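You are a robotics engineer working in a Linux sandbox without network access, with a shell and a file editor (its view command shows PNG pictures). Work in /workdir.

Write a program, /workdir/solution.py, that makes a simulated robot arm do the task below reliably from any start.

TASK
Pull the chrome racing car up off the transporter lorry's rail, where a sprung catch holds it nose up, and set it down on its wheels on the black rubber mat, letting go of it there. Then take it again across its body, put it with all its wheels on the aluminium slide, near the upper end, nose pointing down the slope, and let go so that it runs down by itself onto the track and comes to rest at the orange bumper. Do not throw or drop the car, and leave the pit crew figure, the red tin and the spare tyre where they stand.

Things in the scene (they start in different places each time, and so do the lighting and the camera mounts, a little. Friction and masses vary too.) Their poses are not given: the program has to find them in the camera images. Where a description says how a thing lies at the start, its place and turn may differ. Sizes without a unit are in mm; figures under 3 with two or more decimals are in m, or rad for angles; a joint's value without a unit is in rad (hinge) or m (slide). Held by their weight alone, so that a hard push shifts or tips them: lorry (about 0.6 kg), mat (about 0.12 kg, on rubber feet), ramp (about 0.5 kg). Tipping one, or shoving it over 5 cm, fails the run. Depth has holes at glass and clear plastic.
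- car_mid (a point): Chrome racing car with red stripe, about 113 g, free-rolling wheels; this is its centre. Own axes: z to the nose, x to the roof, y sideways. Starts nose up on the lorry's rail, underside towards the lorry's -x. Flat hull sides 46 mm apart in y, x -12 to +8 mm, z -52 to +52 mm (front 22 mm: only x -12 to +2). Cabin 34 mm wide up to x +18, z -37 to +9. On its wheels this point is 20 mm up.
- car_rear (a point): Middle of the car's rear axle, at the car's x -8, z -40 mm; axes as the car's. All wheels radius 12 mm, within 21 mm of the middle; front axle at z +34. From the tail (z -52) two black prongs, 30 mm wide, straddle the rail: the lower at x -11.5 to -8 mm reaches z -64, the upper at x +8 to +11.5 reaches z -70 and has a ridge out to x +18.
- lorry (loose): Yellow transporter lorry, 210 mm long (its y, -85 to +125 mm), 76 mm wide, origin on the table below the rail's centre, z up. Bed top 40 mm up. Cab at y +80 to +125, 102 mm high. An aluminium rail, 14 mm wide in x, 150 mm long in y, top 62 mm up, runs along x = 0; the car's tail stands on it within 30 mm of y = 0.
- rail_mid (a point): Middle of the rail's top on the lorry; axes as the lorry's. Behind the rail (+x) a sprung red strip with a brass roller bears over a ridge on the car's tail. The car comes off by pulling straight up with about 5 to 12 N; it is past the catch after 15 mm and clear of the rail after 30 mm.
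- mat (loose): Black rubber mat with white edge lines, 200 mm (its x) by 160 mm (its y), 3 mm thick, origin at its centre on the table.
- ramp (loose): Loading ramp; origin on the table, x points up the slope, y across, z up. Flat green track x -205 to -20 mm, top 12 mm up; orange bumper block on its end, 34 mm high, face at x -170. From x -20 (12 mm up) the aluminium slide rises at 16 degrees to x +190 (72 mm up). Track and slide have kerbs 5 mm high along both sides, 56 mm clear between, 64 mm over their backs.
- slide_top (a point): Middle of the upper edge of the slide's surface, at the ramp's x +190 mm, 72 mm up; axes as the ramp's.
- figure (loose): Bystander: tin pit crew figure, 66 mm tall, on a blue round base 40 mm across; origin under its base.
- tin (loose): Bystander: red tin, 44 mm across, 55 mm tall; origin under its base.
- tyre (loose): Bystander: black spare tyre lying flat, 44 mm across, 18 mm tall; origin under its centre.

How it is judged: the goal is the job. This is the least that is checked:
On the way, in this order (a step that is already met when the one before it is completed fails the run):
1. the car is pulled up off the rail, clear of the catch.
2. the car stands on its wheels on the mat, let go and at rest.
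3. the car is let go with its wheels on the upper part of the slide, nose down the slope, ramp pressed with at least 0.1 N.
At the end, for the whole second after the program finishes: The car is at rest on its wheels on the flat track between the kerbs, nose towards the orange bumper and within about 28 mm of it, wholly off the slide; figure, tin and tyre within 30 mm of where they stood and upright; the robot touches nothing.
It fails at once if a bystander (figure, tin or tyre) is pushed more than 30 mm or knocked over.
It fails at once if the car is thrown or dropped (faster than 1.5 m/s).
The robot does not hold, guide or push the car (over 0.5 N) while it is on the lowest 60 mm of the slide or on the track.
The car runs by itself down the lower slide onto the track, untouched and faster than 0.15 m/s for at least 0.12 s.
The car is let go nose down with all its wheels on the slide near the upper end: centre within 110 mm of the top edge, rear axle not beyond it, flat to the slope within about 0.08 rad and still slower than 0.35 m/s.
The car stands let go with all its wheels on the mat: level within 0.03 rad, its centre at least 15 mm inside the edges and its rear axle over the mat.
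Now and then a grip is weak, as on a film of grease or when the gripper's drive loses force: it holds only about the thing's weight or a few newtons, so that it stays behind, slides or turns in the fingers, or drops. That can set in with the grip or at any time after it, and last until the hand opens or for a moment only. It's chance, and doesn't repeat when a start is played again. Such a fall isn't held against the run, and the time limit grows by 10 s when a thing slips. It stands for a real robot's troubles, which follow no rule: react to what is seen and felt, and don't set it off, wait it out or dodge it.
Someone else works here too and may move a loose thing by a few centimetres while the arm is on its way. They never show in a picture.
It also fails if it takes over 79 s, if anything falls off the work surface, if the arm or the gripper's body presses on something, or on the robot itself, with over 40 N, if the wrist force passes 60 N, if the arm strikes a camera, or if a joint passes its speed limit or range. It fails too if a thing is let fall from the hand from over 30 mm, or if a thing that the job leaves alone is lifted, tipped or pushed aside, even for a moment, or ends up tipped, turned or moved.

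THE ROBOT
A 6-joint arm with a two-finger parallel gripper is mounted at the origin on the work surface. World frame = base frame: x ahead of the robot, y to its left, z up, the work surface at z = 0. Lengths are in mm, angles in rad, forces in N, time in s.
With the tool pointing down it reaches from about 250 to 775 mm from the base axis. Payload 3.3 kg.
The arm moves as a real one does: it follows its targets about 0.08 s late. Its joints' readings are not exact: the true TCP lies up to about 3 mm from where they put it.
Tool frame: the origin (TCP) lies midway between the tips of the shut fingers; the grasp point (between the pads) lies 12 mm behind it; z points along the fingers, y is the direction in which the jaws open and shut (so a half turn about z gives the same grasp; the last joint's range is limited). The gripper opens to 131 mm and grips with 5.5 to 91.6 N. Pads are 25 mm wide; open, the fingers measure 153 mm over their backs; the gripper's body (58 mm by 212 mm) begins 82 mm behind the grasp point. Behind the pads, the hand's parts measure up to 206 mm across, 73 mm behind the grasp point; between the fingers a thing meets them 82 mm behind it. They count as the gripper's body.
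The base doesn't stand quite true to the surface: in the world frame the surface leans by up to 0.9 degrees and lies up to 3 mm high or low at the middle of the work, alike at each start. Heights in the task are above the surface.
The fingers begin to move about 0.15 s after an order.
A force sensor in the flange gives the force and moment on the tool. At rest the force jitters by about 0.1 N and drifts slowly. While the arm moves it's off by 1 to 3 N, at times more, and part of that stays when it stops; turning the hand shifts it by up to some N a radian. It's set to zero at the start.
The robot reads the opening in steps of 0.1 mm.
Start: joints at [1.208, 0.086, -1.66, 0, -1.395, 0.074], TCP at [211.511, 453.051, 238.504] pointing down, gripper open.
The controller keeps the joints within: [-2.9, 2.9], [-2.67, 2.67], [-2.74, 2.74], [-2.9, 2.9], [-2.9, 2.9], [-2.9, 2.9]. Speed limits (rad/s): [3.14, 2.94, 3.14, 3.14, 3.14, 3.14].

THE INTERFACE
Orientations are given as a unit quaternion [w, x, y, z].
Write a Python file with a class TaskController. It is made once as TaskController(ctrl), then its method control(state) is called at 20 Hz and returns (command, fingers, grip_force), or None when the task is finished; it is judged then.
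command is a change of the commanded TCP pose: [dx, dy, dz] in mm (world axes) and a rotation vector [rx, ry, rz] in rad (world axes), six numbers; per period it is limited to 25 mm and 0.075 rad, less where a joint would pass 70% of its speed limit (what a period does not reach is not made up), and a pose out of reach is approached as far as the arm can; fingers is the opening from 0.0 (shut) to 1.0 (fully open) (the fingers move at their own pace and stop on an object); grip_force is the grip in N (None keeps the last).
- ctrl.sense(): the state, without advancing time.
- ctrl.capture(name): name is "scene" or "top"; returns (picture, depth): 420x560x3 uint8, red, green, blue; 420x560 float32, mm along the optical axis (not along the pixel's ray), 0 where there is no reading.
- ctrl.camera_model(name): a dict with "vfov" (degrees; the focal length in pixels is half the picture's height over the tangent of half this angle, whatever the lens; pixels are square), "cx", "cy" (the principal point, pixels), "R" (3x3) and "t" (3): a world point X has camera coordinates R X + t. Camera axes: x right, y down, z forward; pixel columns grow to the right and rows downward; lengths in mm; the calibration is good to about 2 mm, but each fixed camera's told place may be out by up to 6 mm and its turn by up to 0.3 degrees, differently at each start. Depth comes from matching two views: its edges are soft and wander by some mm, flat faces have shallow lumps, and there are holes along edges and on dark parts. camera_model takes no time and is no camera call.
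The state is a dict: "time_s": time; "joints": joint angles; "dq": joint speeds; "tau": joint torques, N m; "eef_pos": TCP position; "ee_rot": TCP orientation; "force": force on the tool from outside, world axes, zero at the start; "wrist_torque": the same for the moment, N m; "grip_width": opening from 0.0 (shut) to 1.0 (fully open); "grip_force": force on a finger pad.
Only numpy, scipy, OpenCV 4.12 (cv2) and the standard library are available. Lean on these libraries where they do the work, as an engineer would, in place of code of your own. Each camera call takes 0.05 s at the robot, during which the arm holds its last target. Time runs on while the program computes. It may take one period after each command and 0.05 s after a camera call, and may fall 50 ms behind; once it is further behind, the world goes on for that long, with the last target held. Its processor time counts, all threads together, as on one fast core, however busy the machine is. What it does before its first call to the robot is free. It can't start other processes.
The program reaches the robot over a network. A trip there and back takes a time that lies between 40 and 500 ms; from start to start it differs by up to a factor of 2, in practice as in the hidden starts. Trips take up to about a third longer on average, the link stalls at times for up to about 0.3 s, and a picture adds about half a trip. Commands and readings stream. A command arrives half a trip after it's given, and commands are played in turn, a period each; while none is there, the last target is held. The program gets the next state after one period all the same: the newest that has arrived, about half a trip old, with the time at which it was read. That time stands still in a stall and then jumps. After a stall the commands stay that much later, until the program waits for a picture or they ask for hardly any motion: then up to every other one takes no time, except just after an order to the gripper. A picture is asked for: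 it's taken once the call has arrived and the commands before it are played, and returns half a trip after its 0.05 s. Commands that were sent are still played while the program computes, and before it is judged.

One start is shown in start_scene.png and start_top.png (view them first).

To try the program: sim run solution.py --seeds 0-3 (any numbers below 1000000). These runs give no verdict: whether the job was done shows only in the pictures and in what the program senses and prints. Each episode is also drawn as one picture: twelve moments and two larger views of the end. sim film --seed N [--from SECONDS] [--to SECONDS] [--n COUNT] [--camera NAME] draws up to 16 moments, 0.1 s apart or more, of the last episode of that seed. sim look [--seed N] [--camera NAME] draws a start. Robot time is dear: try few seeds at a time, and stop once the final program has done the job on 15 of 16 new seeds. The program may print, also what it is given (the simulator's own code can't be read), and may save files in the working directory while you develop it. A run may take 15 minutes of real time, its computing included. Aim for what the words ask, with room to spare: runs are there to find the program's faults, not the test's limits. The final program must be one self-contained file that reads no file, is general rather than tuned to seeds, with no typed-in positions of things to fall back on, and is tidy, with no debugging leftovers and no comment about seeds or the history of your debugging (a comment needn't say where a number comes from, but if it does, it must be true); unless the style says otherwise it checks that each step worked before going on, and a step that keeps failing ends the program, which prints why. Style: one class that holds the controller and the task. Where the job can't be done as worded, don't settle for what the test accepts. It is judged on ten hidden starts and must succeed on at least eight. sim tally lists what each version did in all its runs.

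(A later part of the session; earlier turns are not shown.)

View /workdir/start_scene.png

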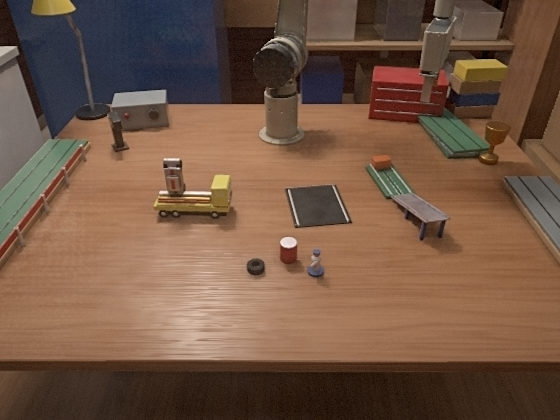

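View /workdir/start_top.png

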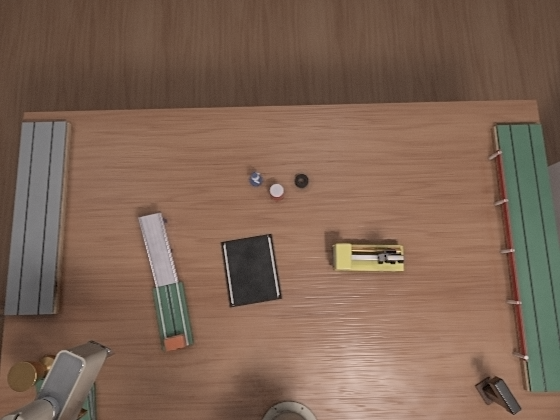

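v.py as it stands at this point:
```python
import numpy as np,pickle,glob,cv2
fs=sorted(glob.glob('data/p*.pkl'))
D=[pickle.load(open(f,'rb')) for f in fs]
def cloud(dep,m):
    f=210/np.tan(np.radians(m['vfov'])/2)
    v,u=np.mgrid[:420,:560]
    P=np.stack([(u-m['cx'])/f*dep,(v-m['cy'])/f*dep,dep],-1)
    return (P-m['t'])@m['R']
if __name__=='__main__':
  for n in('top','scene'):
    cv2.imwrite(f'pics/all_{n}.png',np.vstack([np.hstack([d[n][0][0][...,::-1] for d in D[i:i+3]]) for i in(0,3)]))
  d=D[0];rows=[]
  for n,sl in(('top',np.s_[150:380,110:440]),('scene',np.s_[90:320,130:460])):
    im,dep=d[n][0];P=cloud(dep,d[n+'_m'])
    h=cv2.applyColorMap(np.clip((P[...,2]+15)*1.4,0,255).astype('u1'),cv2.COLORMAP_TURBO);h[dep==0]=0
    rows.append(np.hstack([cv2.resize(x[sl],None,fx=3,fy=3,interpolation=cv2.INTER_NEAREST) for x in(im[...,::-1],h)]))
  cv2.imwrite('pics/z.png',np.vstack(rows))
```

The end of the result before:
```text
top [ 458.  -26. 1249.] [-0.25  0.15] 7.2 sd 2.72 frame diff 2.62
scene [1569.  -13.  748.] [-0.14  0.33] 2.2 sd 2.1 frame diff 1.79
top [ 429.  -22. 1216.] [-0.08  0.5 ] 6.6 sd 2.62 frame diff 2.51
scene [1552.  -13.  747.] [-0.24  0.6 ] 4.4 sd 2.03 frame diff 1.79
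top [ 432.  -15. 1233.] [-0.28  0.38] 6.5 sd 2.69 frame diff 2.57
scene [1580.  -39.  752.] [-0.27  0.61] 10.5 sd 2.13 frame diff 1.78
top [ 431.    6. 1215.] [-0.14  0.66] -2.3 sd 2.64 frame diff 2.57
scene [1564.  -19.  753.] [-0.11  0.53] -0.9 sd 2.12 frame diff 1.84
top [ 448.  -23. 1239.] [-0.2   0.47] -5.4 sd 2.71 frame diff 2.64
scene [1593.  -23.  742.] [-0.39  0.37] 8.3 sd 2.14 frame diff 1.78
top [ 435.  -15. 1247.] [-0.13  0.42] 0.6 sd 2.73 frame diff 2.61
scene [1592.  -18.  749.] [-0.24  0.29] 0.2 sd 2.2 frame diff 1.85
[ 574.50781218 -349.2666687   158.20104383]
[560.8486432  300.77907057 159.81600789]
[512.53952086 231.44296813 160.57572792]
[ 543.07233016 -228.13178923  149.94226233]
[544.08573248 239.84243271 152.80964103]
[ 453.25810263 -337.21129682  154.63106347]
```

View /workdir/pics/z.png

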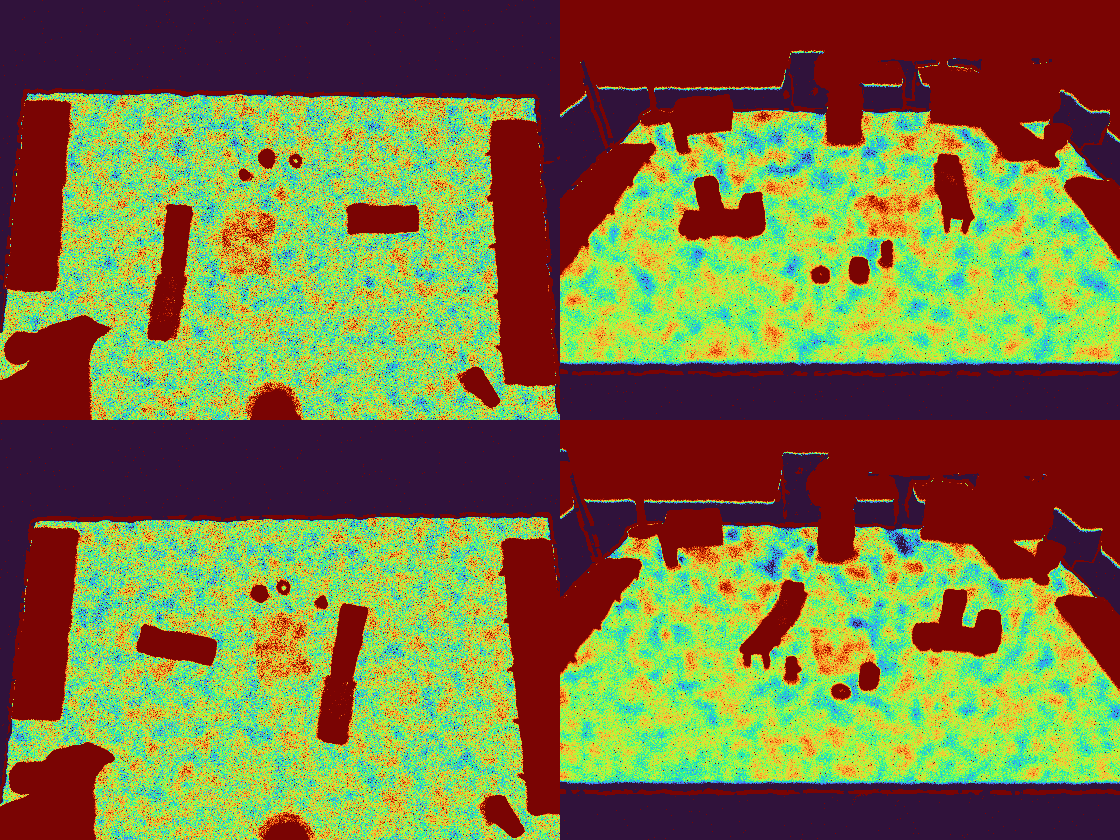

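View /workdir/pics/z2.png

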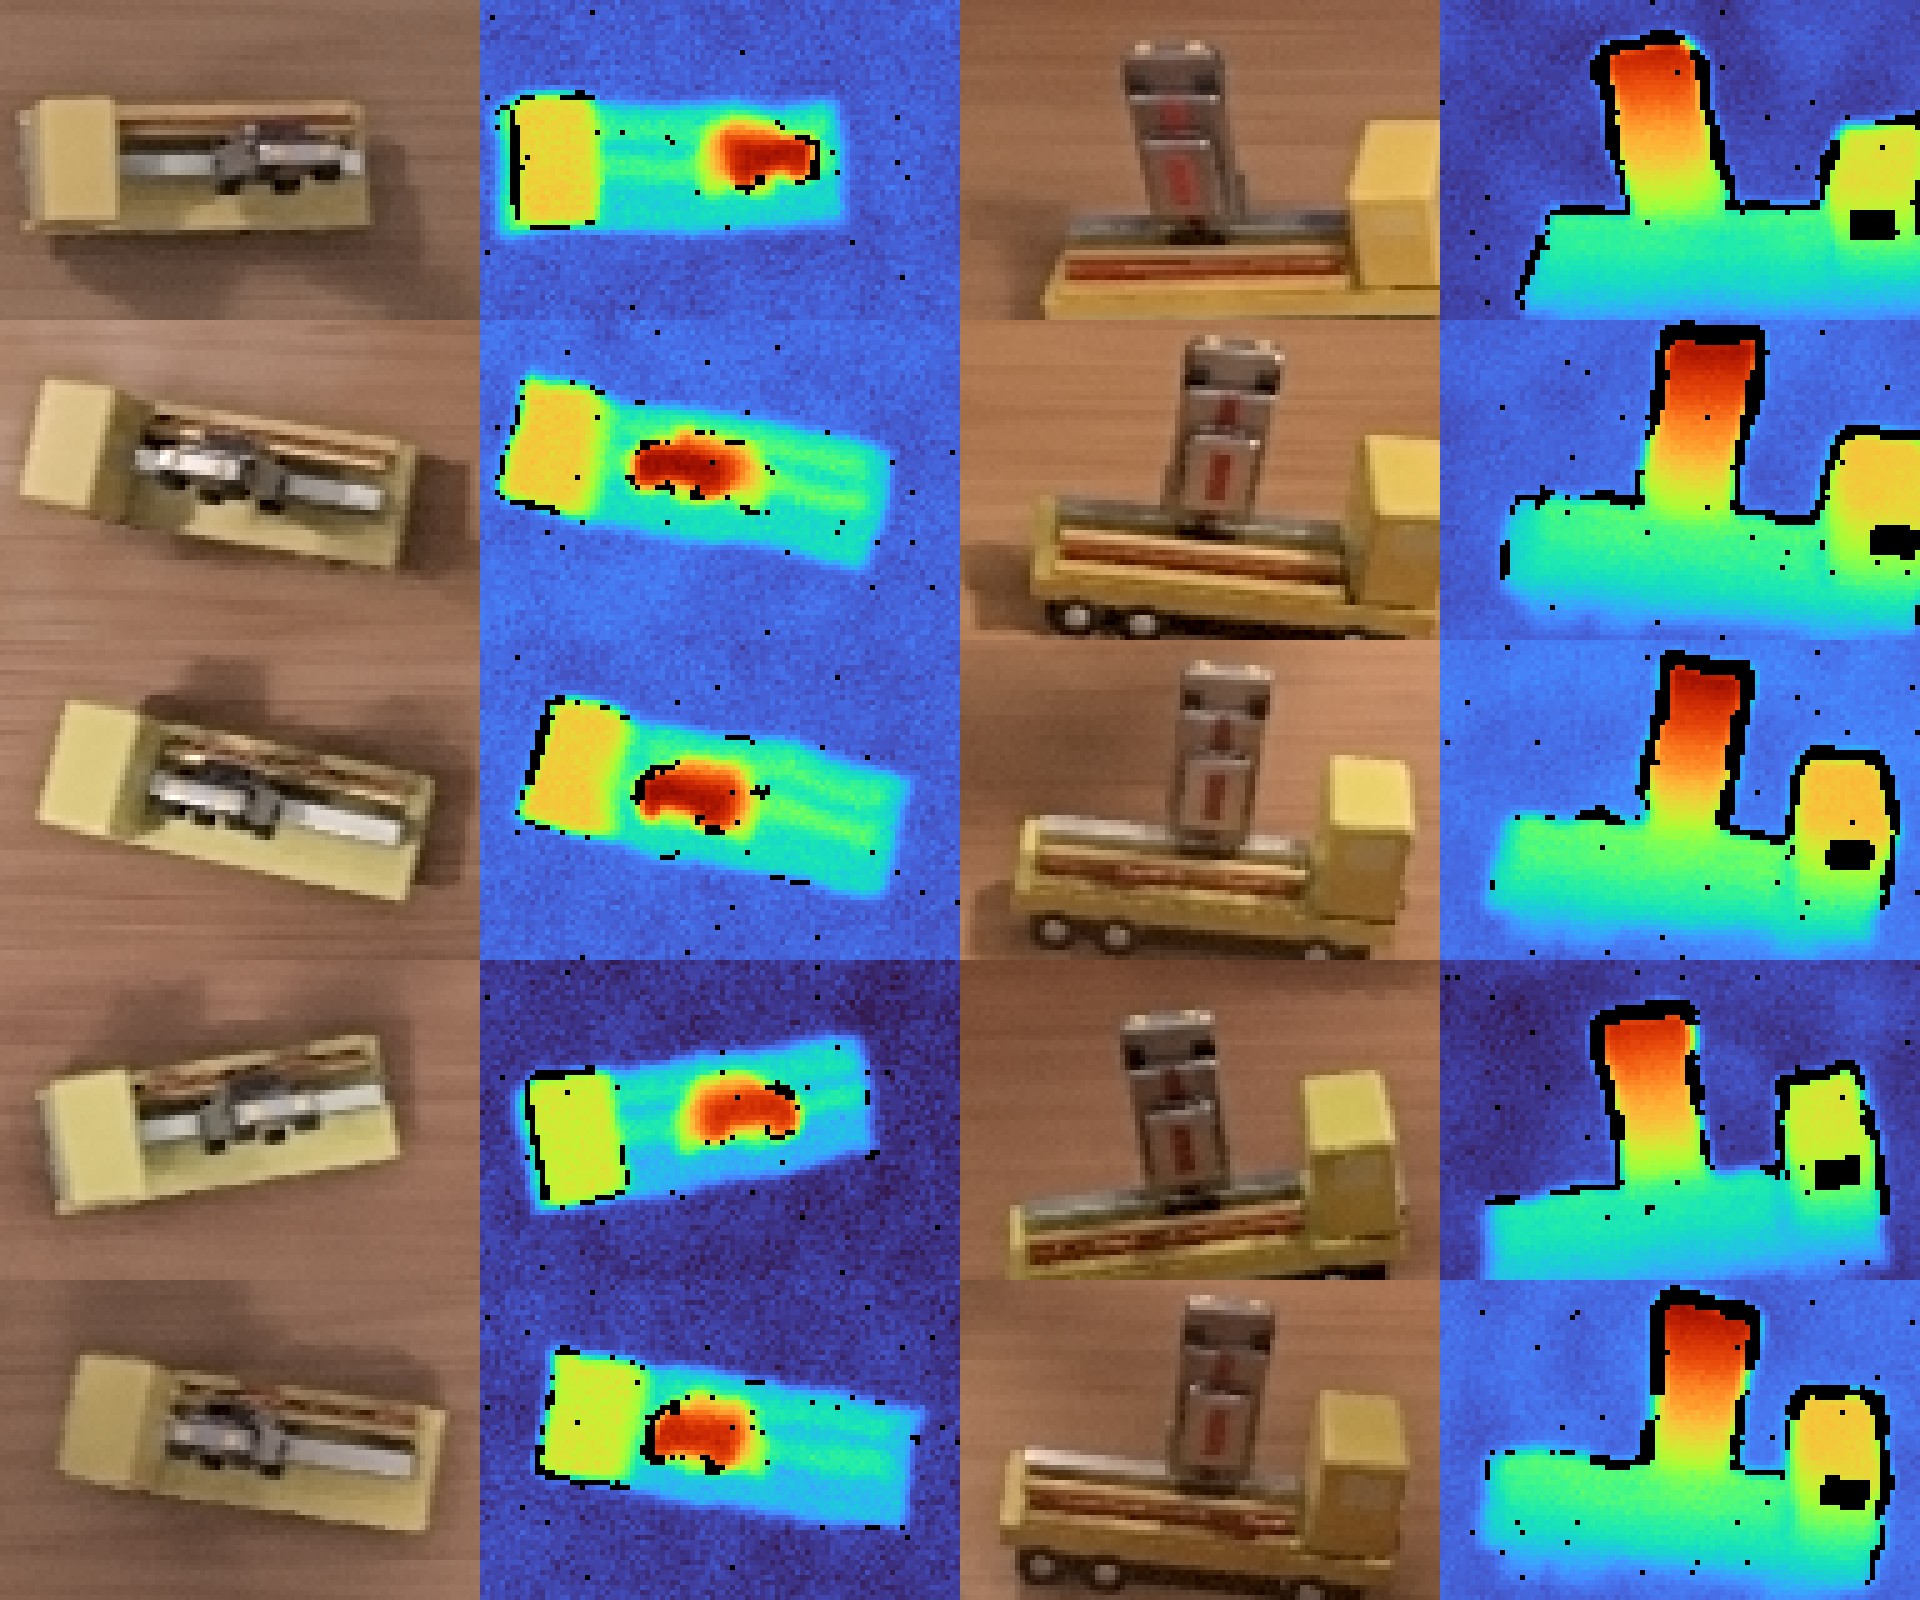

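```bash
cd /workdir; cat > probe2.py <<'E'
import numpy as np, pickle
from scipy.spatial.transform import Rotation as Ro
def tool(yaw,tilt): return Ro.from_euler('z',yaw)*Ro.from_euler('y',-tilt)*Ro.from_euler('x',np.pi)
class TaskController:
    def __init__(s, ctrl):
        s.c=ctrl; s.g=s.run(); s.log=[]; s.shots=[]; s.f=1.0
        st=ctrl.sense(); s.p=st['eef_pos'].copy(); q=st['ee_rot']; s.R=Ro.from_quat([*q[1:],q[0]])
    def control(s, st):
        s.st=st; s.log.append((st,s.p.copy(),s.R.as_quat()))
        try: return next(s.g),s.f,30
        except StopIteration:
            pickle.dump((s.log,s.shots,{n:s.c.camera_model(n) for n in('top','scene')}),open('/workdir/data/k.pkl','wb')); return None
    def move(s,p,R,v=300,w=0.8):
        p0,R0=s.p.copy(),s.R; d=np.array(p)-p0; r=(R*R0.inv()).as_rotvec()
        n=int(max(np.linalg.norm(d)/v,np.linalg.norm(r)/w,.3)*1.5*20)+1; a0=0
        for i in range(1,n+1):
            t=i/n;a=t*t*(3-2*t); s.p=p0+d*a; s.R=Ro.from_rotvec(r*a)*R0
            yield np.r_[d,r]*(a-a0); a0=a
    def wait(s,n):
        for i in range(n): yield np.zeros(6)
    def shot(s):
        yield from s.wait(8)
        s.shots.append((s.st,{n:s.c.capture(n) for n in('top','scene')}))
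        print(s.st['time_s'],s.st['eef_pos'].round(1),(s.st['eef_pos']-s.p).round(2),s.st['joints'].round(2),s.st['force'].round(2))
    def run(s):
        yield from s.move([480,100,200],tool(0,0)); yield from s.shot()
        s.f=.6
        yield from s.move([560,-335,240],tool(0,-.6)); yield from s.shot()
        yield from s.move([480,-100,200],tool(.5,-.3)); yield from s.shot()
        s.f=.35
        yield from s.move([520,90,70],tool(0,.85)); yield from s.shot()
        yield from s.move([520,90,150],tool(1.3,0)); yield from s.shot()
        yield from s.move([600,290,140],tool(-.1,.28)); yield from s.shot()
        s.f=0
        yield from s.move([520,90,100],tool(0,0)); yield from s.move([520,90,18],tool(0,0)); yield from s.shot()
        f0=s.st['force'][2]
        for i in range(100):
            if s.st['force'][2]-f0>6: break
            s.p[2]-=.25; yield np.array([0,0,-.25,0,0,0]); print(round(s.p[2],2),s.st['eef_pos'][2].round(2),s.st['force'].round(2))
        yield from s.shot()
        yield from s.move([520,90,100],tool(0,0)); yield from s.shot()
E
sim run probe2.py --seeds 0 --film; ls pics
```

```text
seed 0: ran (28.17 s)
  peaks (forces smoothed over 0.04 s; joint_speed as a share of its limit): {'wrist_N': 2.72, 'joint_speed': 0.7}
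  printed:
    2.625 [479.7 100.  200.3] [-0.32 -0.04  0.34] [ 0.28  0.08 -1.75  0.   -1.31  0.28] [ 3.52 -3.55 -0.45]
    5.55 [ 559.8 -336.   239.3] [-0.22 -0.97 -0.68] [-0.38  1.23 -0.12 -0.29 -2.34 -0.52] [ 2.57 -3.33 -1.92]
    7.525 [ 479.5 -100.2  201.5] [-0.55 -0.22  1.48] [-0.03  0.29 -1.55 -0.15 -1.56 -0.5 ] [ 2.43 -1.71 -1.49]
    10.5333 [521.8  64.9  89.6] [  1.82 -25.14  19.59] [ 0.15 -0.15 -2.57 -1.78 -0.11  1.84] [ 2.71 -3.07  3.31]
    14.05 [522.8  60.9 165.6] [  2.79 -29.11  15.61] [ 0.24  0.2  -1.7  -0.08 -1.25 -1.04] [-1.09  0.29 -0.71]
    17.4167 [602.7 261.  155.9] [  2.69 -29.03  15.88] [ 0.54  0.39 -1.5  -0.17 -1.1   0.71] [ 3.4  -4.3   0.37]
    19.675 [521.9  61.1  33.1] [  1.93 -28.93  15.13] [ 0.2   0.41 -1.74 -0.02 -1.07  0.2 ] [ 3.73 -3.19 -0.2 ]
    17.75 33.12 [ 3.94 -3.07  0.02]
    17.5 33.13 [ 3.57 -3.09  0.19]
    17.25 33.11 [ 3.79 -3.11 -0.04]
    17.0 33.11 [ 3.55 -3.42  0.01]
    16.75 33.09 [ 3.78 -3.18  0.12]
    16.5 33.08 [ 3.43 -3.24  0.  ]
    16.25 33.08 [ 3.35 -3.57 -0.11]
    16.0 33.05 [ 3.7  -3.59 -0.16]
    15.75 33.03 [ 3.57 -3.51  0.03]
    15.5 33.03 [ 3.78 -3.23 -0.22]
    15.25 33.01 [ 3.41 -3.49 -0.5 ]
    15.0 32.99 [ 3.71 -3.53 -0.13]
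    14.75 32.97 [ 4.14 -3.51 -0.41]
    14.5 32.96 [ 3.99 -3.77 -0.25]
    14.25 32.71 [ 4.07 -3.4  -0.17]
    14.0 32.28 [ 3.25 -3.4  -0.58]
    13.75 31.75 [ 3.49 -3.58 -0.21]
    13.5 31.25 [ 3.54 -3.6  -0.13]
    13.25 30.79 [ 3.43 -3.79 -0.36]
    13.0 30.42 [ 3.17 -3.73 -0.49]
    12.75 30.09 [ 3.32 -3.48 -0.26]
    12.5 29.82 [ 3.2  -3.41 -0.21]
    12.25 29.58 [ 3.71 -3.45 -0.2 ]
    12.0 29.27 [ 3.41 -3.11  0.05]
    11.75 28.86 [ 3.72 -3.43  0.18]
    11.5 28.44 [ 3.66 -3.42  0.1 ]
    11.25 28.06 [ 3.61 -2.88 -0.33]
    11.0 27.71 [ 3.45 -3.28  0.02]
    10.75 27.42 [ 3.35 -3.18  0.12]
    10.5 27.12 [ 3.37 -2.98  0.17]
    10.25 26.86 [ 3.27 -2.98 -0.29]
    10.0 26.6 [ 3.34 -3.09 -0.15]
    9.75 26.31 [ 3.64 -3.26 -0.55]
    9.5 26.06 [ 3.6  -2.93 -0.58]
    9.25 25.79 [ 3.44 -3.06 -0.2 ]
    9.0 25.54 [ 3.56 -3.21 -0.39]
    8.75 25.29 [ 3.74 -2.75 -0.24]
    8.5 25.04 [ 3.95 -2.99 -0.09]
    8.25 24.78 [ 3.54 -3.31 -0.43]
    8.0 24.52 [ 3.68 -2.99  0.08]
    7.75 24.28 [ 3.59 -3.31 -0.04]
    7.5 24.01 [ 3.45 -3.17 -0.07]
    7.25 23.77 [ 3.52 -3.24  0.02]
    7.0 23.53 [ 3.79 -3.15 -0.12]
    6.75 23.48 [ 3.31 -3.09 -0.46]
    6.5 23.48 [ 3.31 -3.09 -0.46]
    6.25 23.48 [ 3.31 -3.09 -0.46]
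    6.0 23.48 [ 3.31 -3.09 -0.46]
    5.75 22.8 [ 3.48 -3.36 -0.36]
    5.5 22.82 [ 3.6  -3.05 -0.33]
    5.25 22.81 [ 3.33 -3.19 -0.25]
    5.0 22.68 [ 3.74 -3.37 -0.36]
    4.75 22.43 [ 3.65 -3.26  0.21]
    4.5 22.09 [ 3.27 -3.48 -0.29]
    4.25 21.71 [ 3.43 -3.45 -0.22]
    4.0 21.4 [ 3.58 -3.49 -0.15]
    3.75 21.12 [ 3.71 -3.25 -0.54]
    3.5 20.9 [ 3.89 -3.1  -0.34]
    3.25 20.65 [ 3.87 -2.81 -0.1 ]
    3.0 20.43 [ 3.56 -2.96 -0.07]
    2.75 20.2 [ 3.43 -3.16 -0.22]
    2.5 19.95 [ 3.65 -3.48 -0.01]
    2.25 19.7 [ 3.6  -3.6  -0.13]
    2.0 19.45 [ 3.58 -3.28 -0.24]
    1.75 19.22 [ 3.24 -3.45 -0.17]
    1.5 18.95 [ 3.22 -3.52 -0.03]
    1.25 18.7 [ 3.5  -3.09 -0.14]
    1.0 18.46 [ 3.67 -3.25 -0.24]
    0.75 18.2 [ 3.33 -3.2  -0.42]
    0.5 17.95 [ 3.31 -2.96 -0.3 ]
    0.25 17.7 [ 3.69 -2.83 -0.08]
    0.0 17.47 [ 3.58 -3.06 -0.01]
    -0.25 17.21 [ 4.05 -3.45 -0.01]
    -0.5 16.95 [ 3.37 -3.56 -0.27]
    -0.75 16.71 [ 2.93 -3.79 -0.04]
    -1.0 16.49 [ 3.3  -3.72 -0.13]
    -1.25 16.22 [ 3.46 -3.4  -0.09]
    -1.5 16.12 [ 3.54 -3.42 -0.21]
    -1.75 15.69 [ 3.57 -3.47 -0.44]
    -2.0 15.46 [ 4.   -3.28 -0.11]
    -2.25 15.21 [ 3.41 -3.4  -0.41]
    -2.5 14.95 [ 3.39 -3.25 -0.62]
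    -2.75 14.87 [ 3.5  -3.42 -0.8 ]
    -3.0 14.87 [ 3.5  -3.42 -0.8 ]
    -3.25 14.87 [ 3.5  -3.42 -0.8 ]
    -3.5 14.87 [ 3.5  -3.42 -0.8 ]
    -3.75 14.87 [ 3.5  -3.42 -0.8 ]
    -4.0 13.48 [ 3.7  -3.96 -0.1 ]
    -4.25 13.35 [ 3.66 -3.54 -0.19]
    -4.5 13.2 [ 3.5  -3.73  0.04]
    -4.75 13.01 [ 3.61 -3.58 -0.11]
    -5.0 12.78 [ 3.51 -3.39 -0.02]
    -5.25 12.5 [ 3.72 -3.16  0.51]
    -5.5 12.23 [ 3.46 -3.12 -0.19]
    -5.75 11.98 [ 3.22 -3.1  -0.08]
    -6.0 11.72 [ 2.95 -3.55  0.  ]
    -6.25 11.45 [ 3.02 -3.39 -0.09]
    -6.5 11.21 [ 3.78 -3.07 -0.04]
    -6.75 10.96 [ 3.34 -3.07 -0.36]
    -7.0 10.71 [ 3.44 -3.12 -0.47]
    25.3417 [522.9  60.8   8.8] [  2.94 -29.2   15.84] [ 0.2   0.45 -1.75 -0.02 -1.02  0.21] [ 3.22 -3.16 -0.31]
    26.5833 [522.2  60.4 114.9] [  2.24 -29.64  14.88] [ 0.2   0.31 -1.68 -0.02 -1.23  0.2 ] [ 3.15 -3.55 -0.61]
seed 0 drawn, picture: /workdir/pics/film_7_0.png
1 run
all_scene.png
all_top.png
film_7_0.png
z.png
z2.png
```

View /workdir/pics/film_7_0.png

```bash
cd /workdir; cat > k.py <<'E'
from v import *
from scipy.spatial.transform import Rotation as Ro
from scipy.optimize import least_squares
log,shots,M=pickle.load(open('data/k.pkl','rb'))
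Q=np.array([l[0]['joints'] for l in log]);P=np.array([l[0]['eef_pos'] for l in log]);E=Ro.from_quat(np.array([l[0]['ee_rot'] for l in log])[:,[1,2,3,0]])
import itertools
best=[]
for s in itertools.product((1,-1),repeat=5):
    R=Ro.from_euler('z',Q[:,0])
    for a,sg,q in zip('yyzyz',s,Q.T[1:]): R=R*Ro.from_euler(a,sg*q)
    d=R.inv()*E; best.append(((d*d[0].inv()).magnitude().mean(),s,d[0].as_rotvec()))
best.sort(key=lambda x:x[0]);print(best[:2]);s=best[0][1]
Rs=[Ro.from_euler('z',Q[:,0])]
for a,sg,q in zip('yyzyz',s,Q.T[1:]): Rs.append(Rs[-1]*Ro.from_euler(a,sg*q))
A=np.concatenate([r.as_matrix() for r in Rs],2).reshape(-1,18)
keep=[0,1,2,3,5,6,8,9,10,12,15,16,17]
x=np.linalg.lstsq(A[:,keep],P.ravel(),rcond=None)[0];X=np.zeros(18);X[keep]=x;print(X.reshape(6,3).round(2),(A@X-P.ravel()).std())
def proj(X,m):
    c=np.asarray(X)@m['R'].T+m['t'];f=210/np.tan(np.radians(m['vfov'])/2);return c[...,:2]/c[...,2:]*f+[m['cx'],m['cy']]
R=[]
for st,sh in shots[:7]:
    r=[]
    for n in('top','scene'):
        u,v=proj(st['eef_pos']+[0,0,60],M[n]).astype(int);im,dep=sh[n];P=cloud(dep,M[n]);im=im.copy()
        h=cv2.applyColorMap(np.clip((P[...,2]-st['eef_pos'][2]+30)*1.1,0,255).astype('u1'),cv2.COLORMAP_TURBO);h[dep==0]=0
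        for x in(im[...,::-1],h):
            x=np.pad(x,((60,60),(60,60),(0,0)));y=cv2.resize(x[v+10:v+110,u:u+120],None,fx=4,fy=4,interpolation=cv2.INTER_CUBIC)
            p=(proj(st['eef_pos'],M[n])-[u-60,v-50]+.5)*4;cv2.circle(y,tuple(p.astype(int).tolist()),2,(0,255,0),-1);r.append(y)
    R.append(np.hstack(r))
cv2.imwrite('pics/z.png',np.vstack(R[:4]));cv2.imwrite('pics/z2.png',np.vstack(R[4:]))
E
python3 k.py
```

View /workdir/pics/z.png

View /workdir/pics/z2.png

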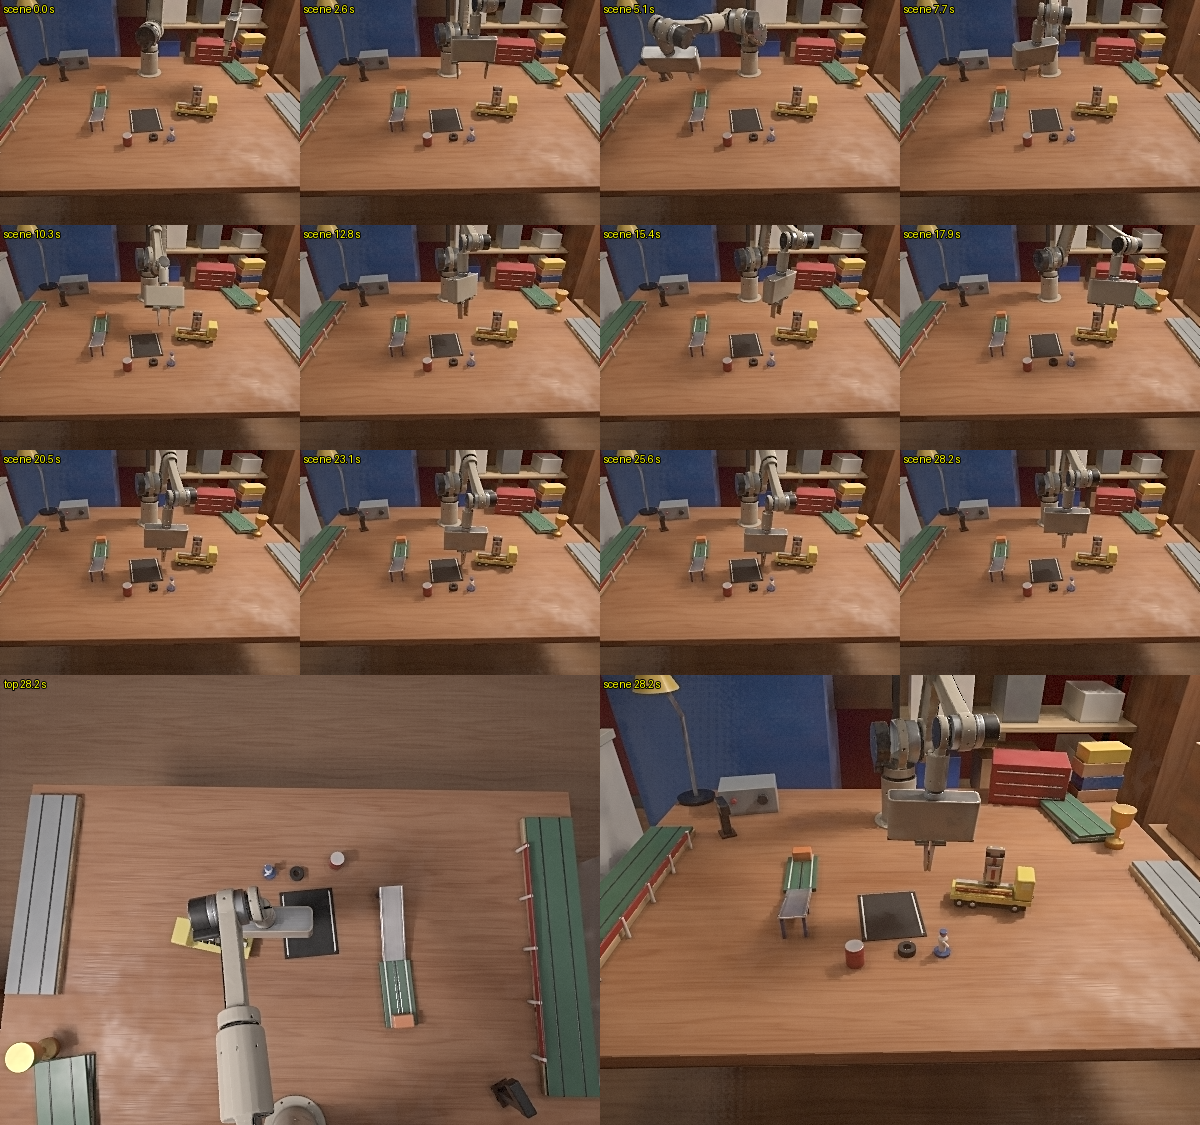

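```text
[(np.float64(3.618315728551079e-16), (1, -1, 1, -1, 1), array([5.15857113e-16, 4.18952954e-17, 3.14159265e+00])), (np.float64(0.29450113730614297), (1, -1, -1, -1, 1), array([-2.73875521e-05, -3.69586928e-04, -3.14155077e+00]))]
[[ -0.    13.48 278.99]
 [  0.     0.   391.76]
 [ -0.     0.   472.2 ]
 [  0.   -50.44   0.  ]
 [ -0.     0.     0.  ]
 [ -0.     0.   348.3 ]] 4.541792326385473e-13
```

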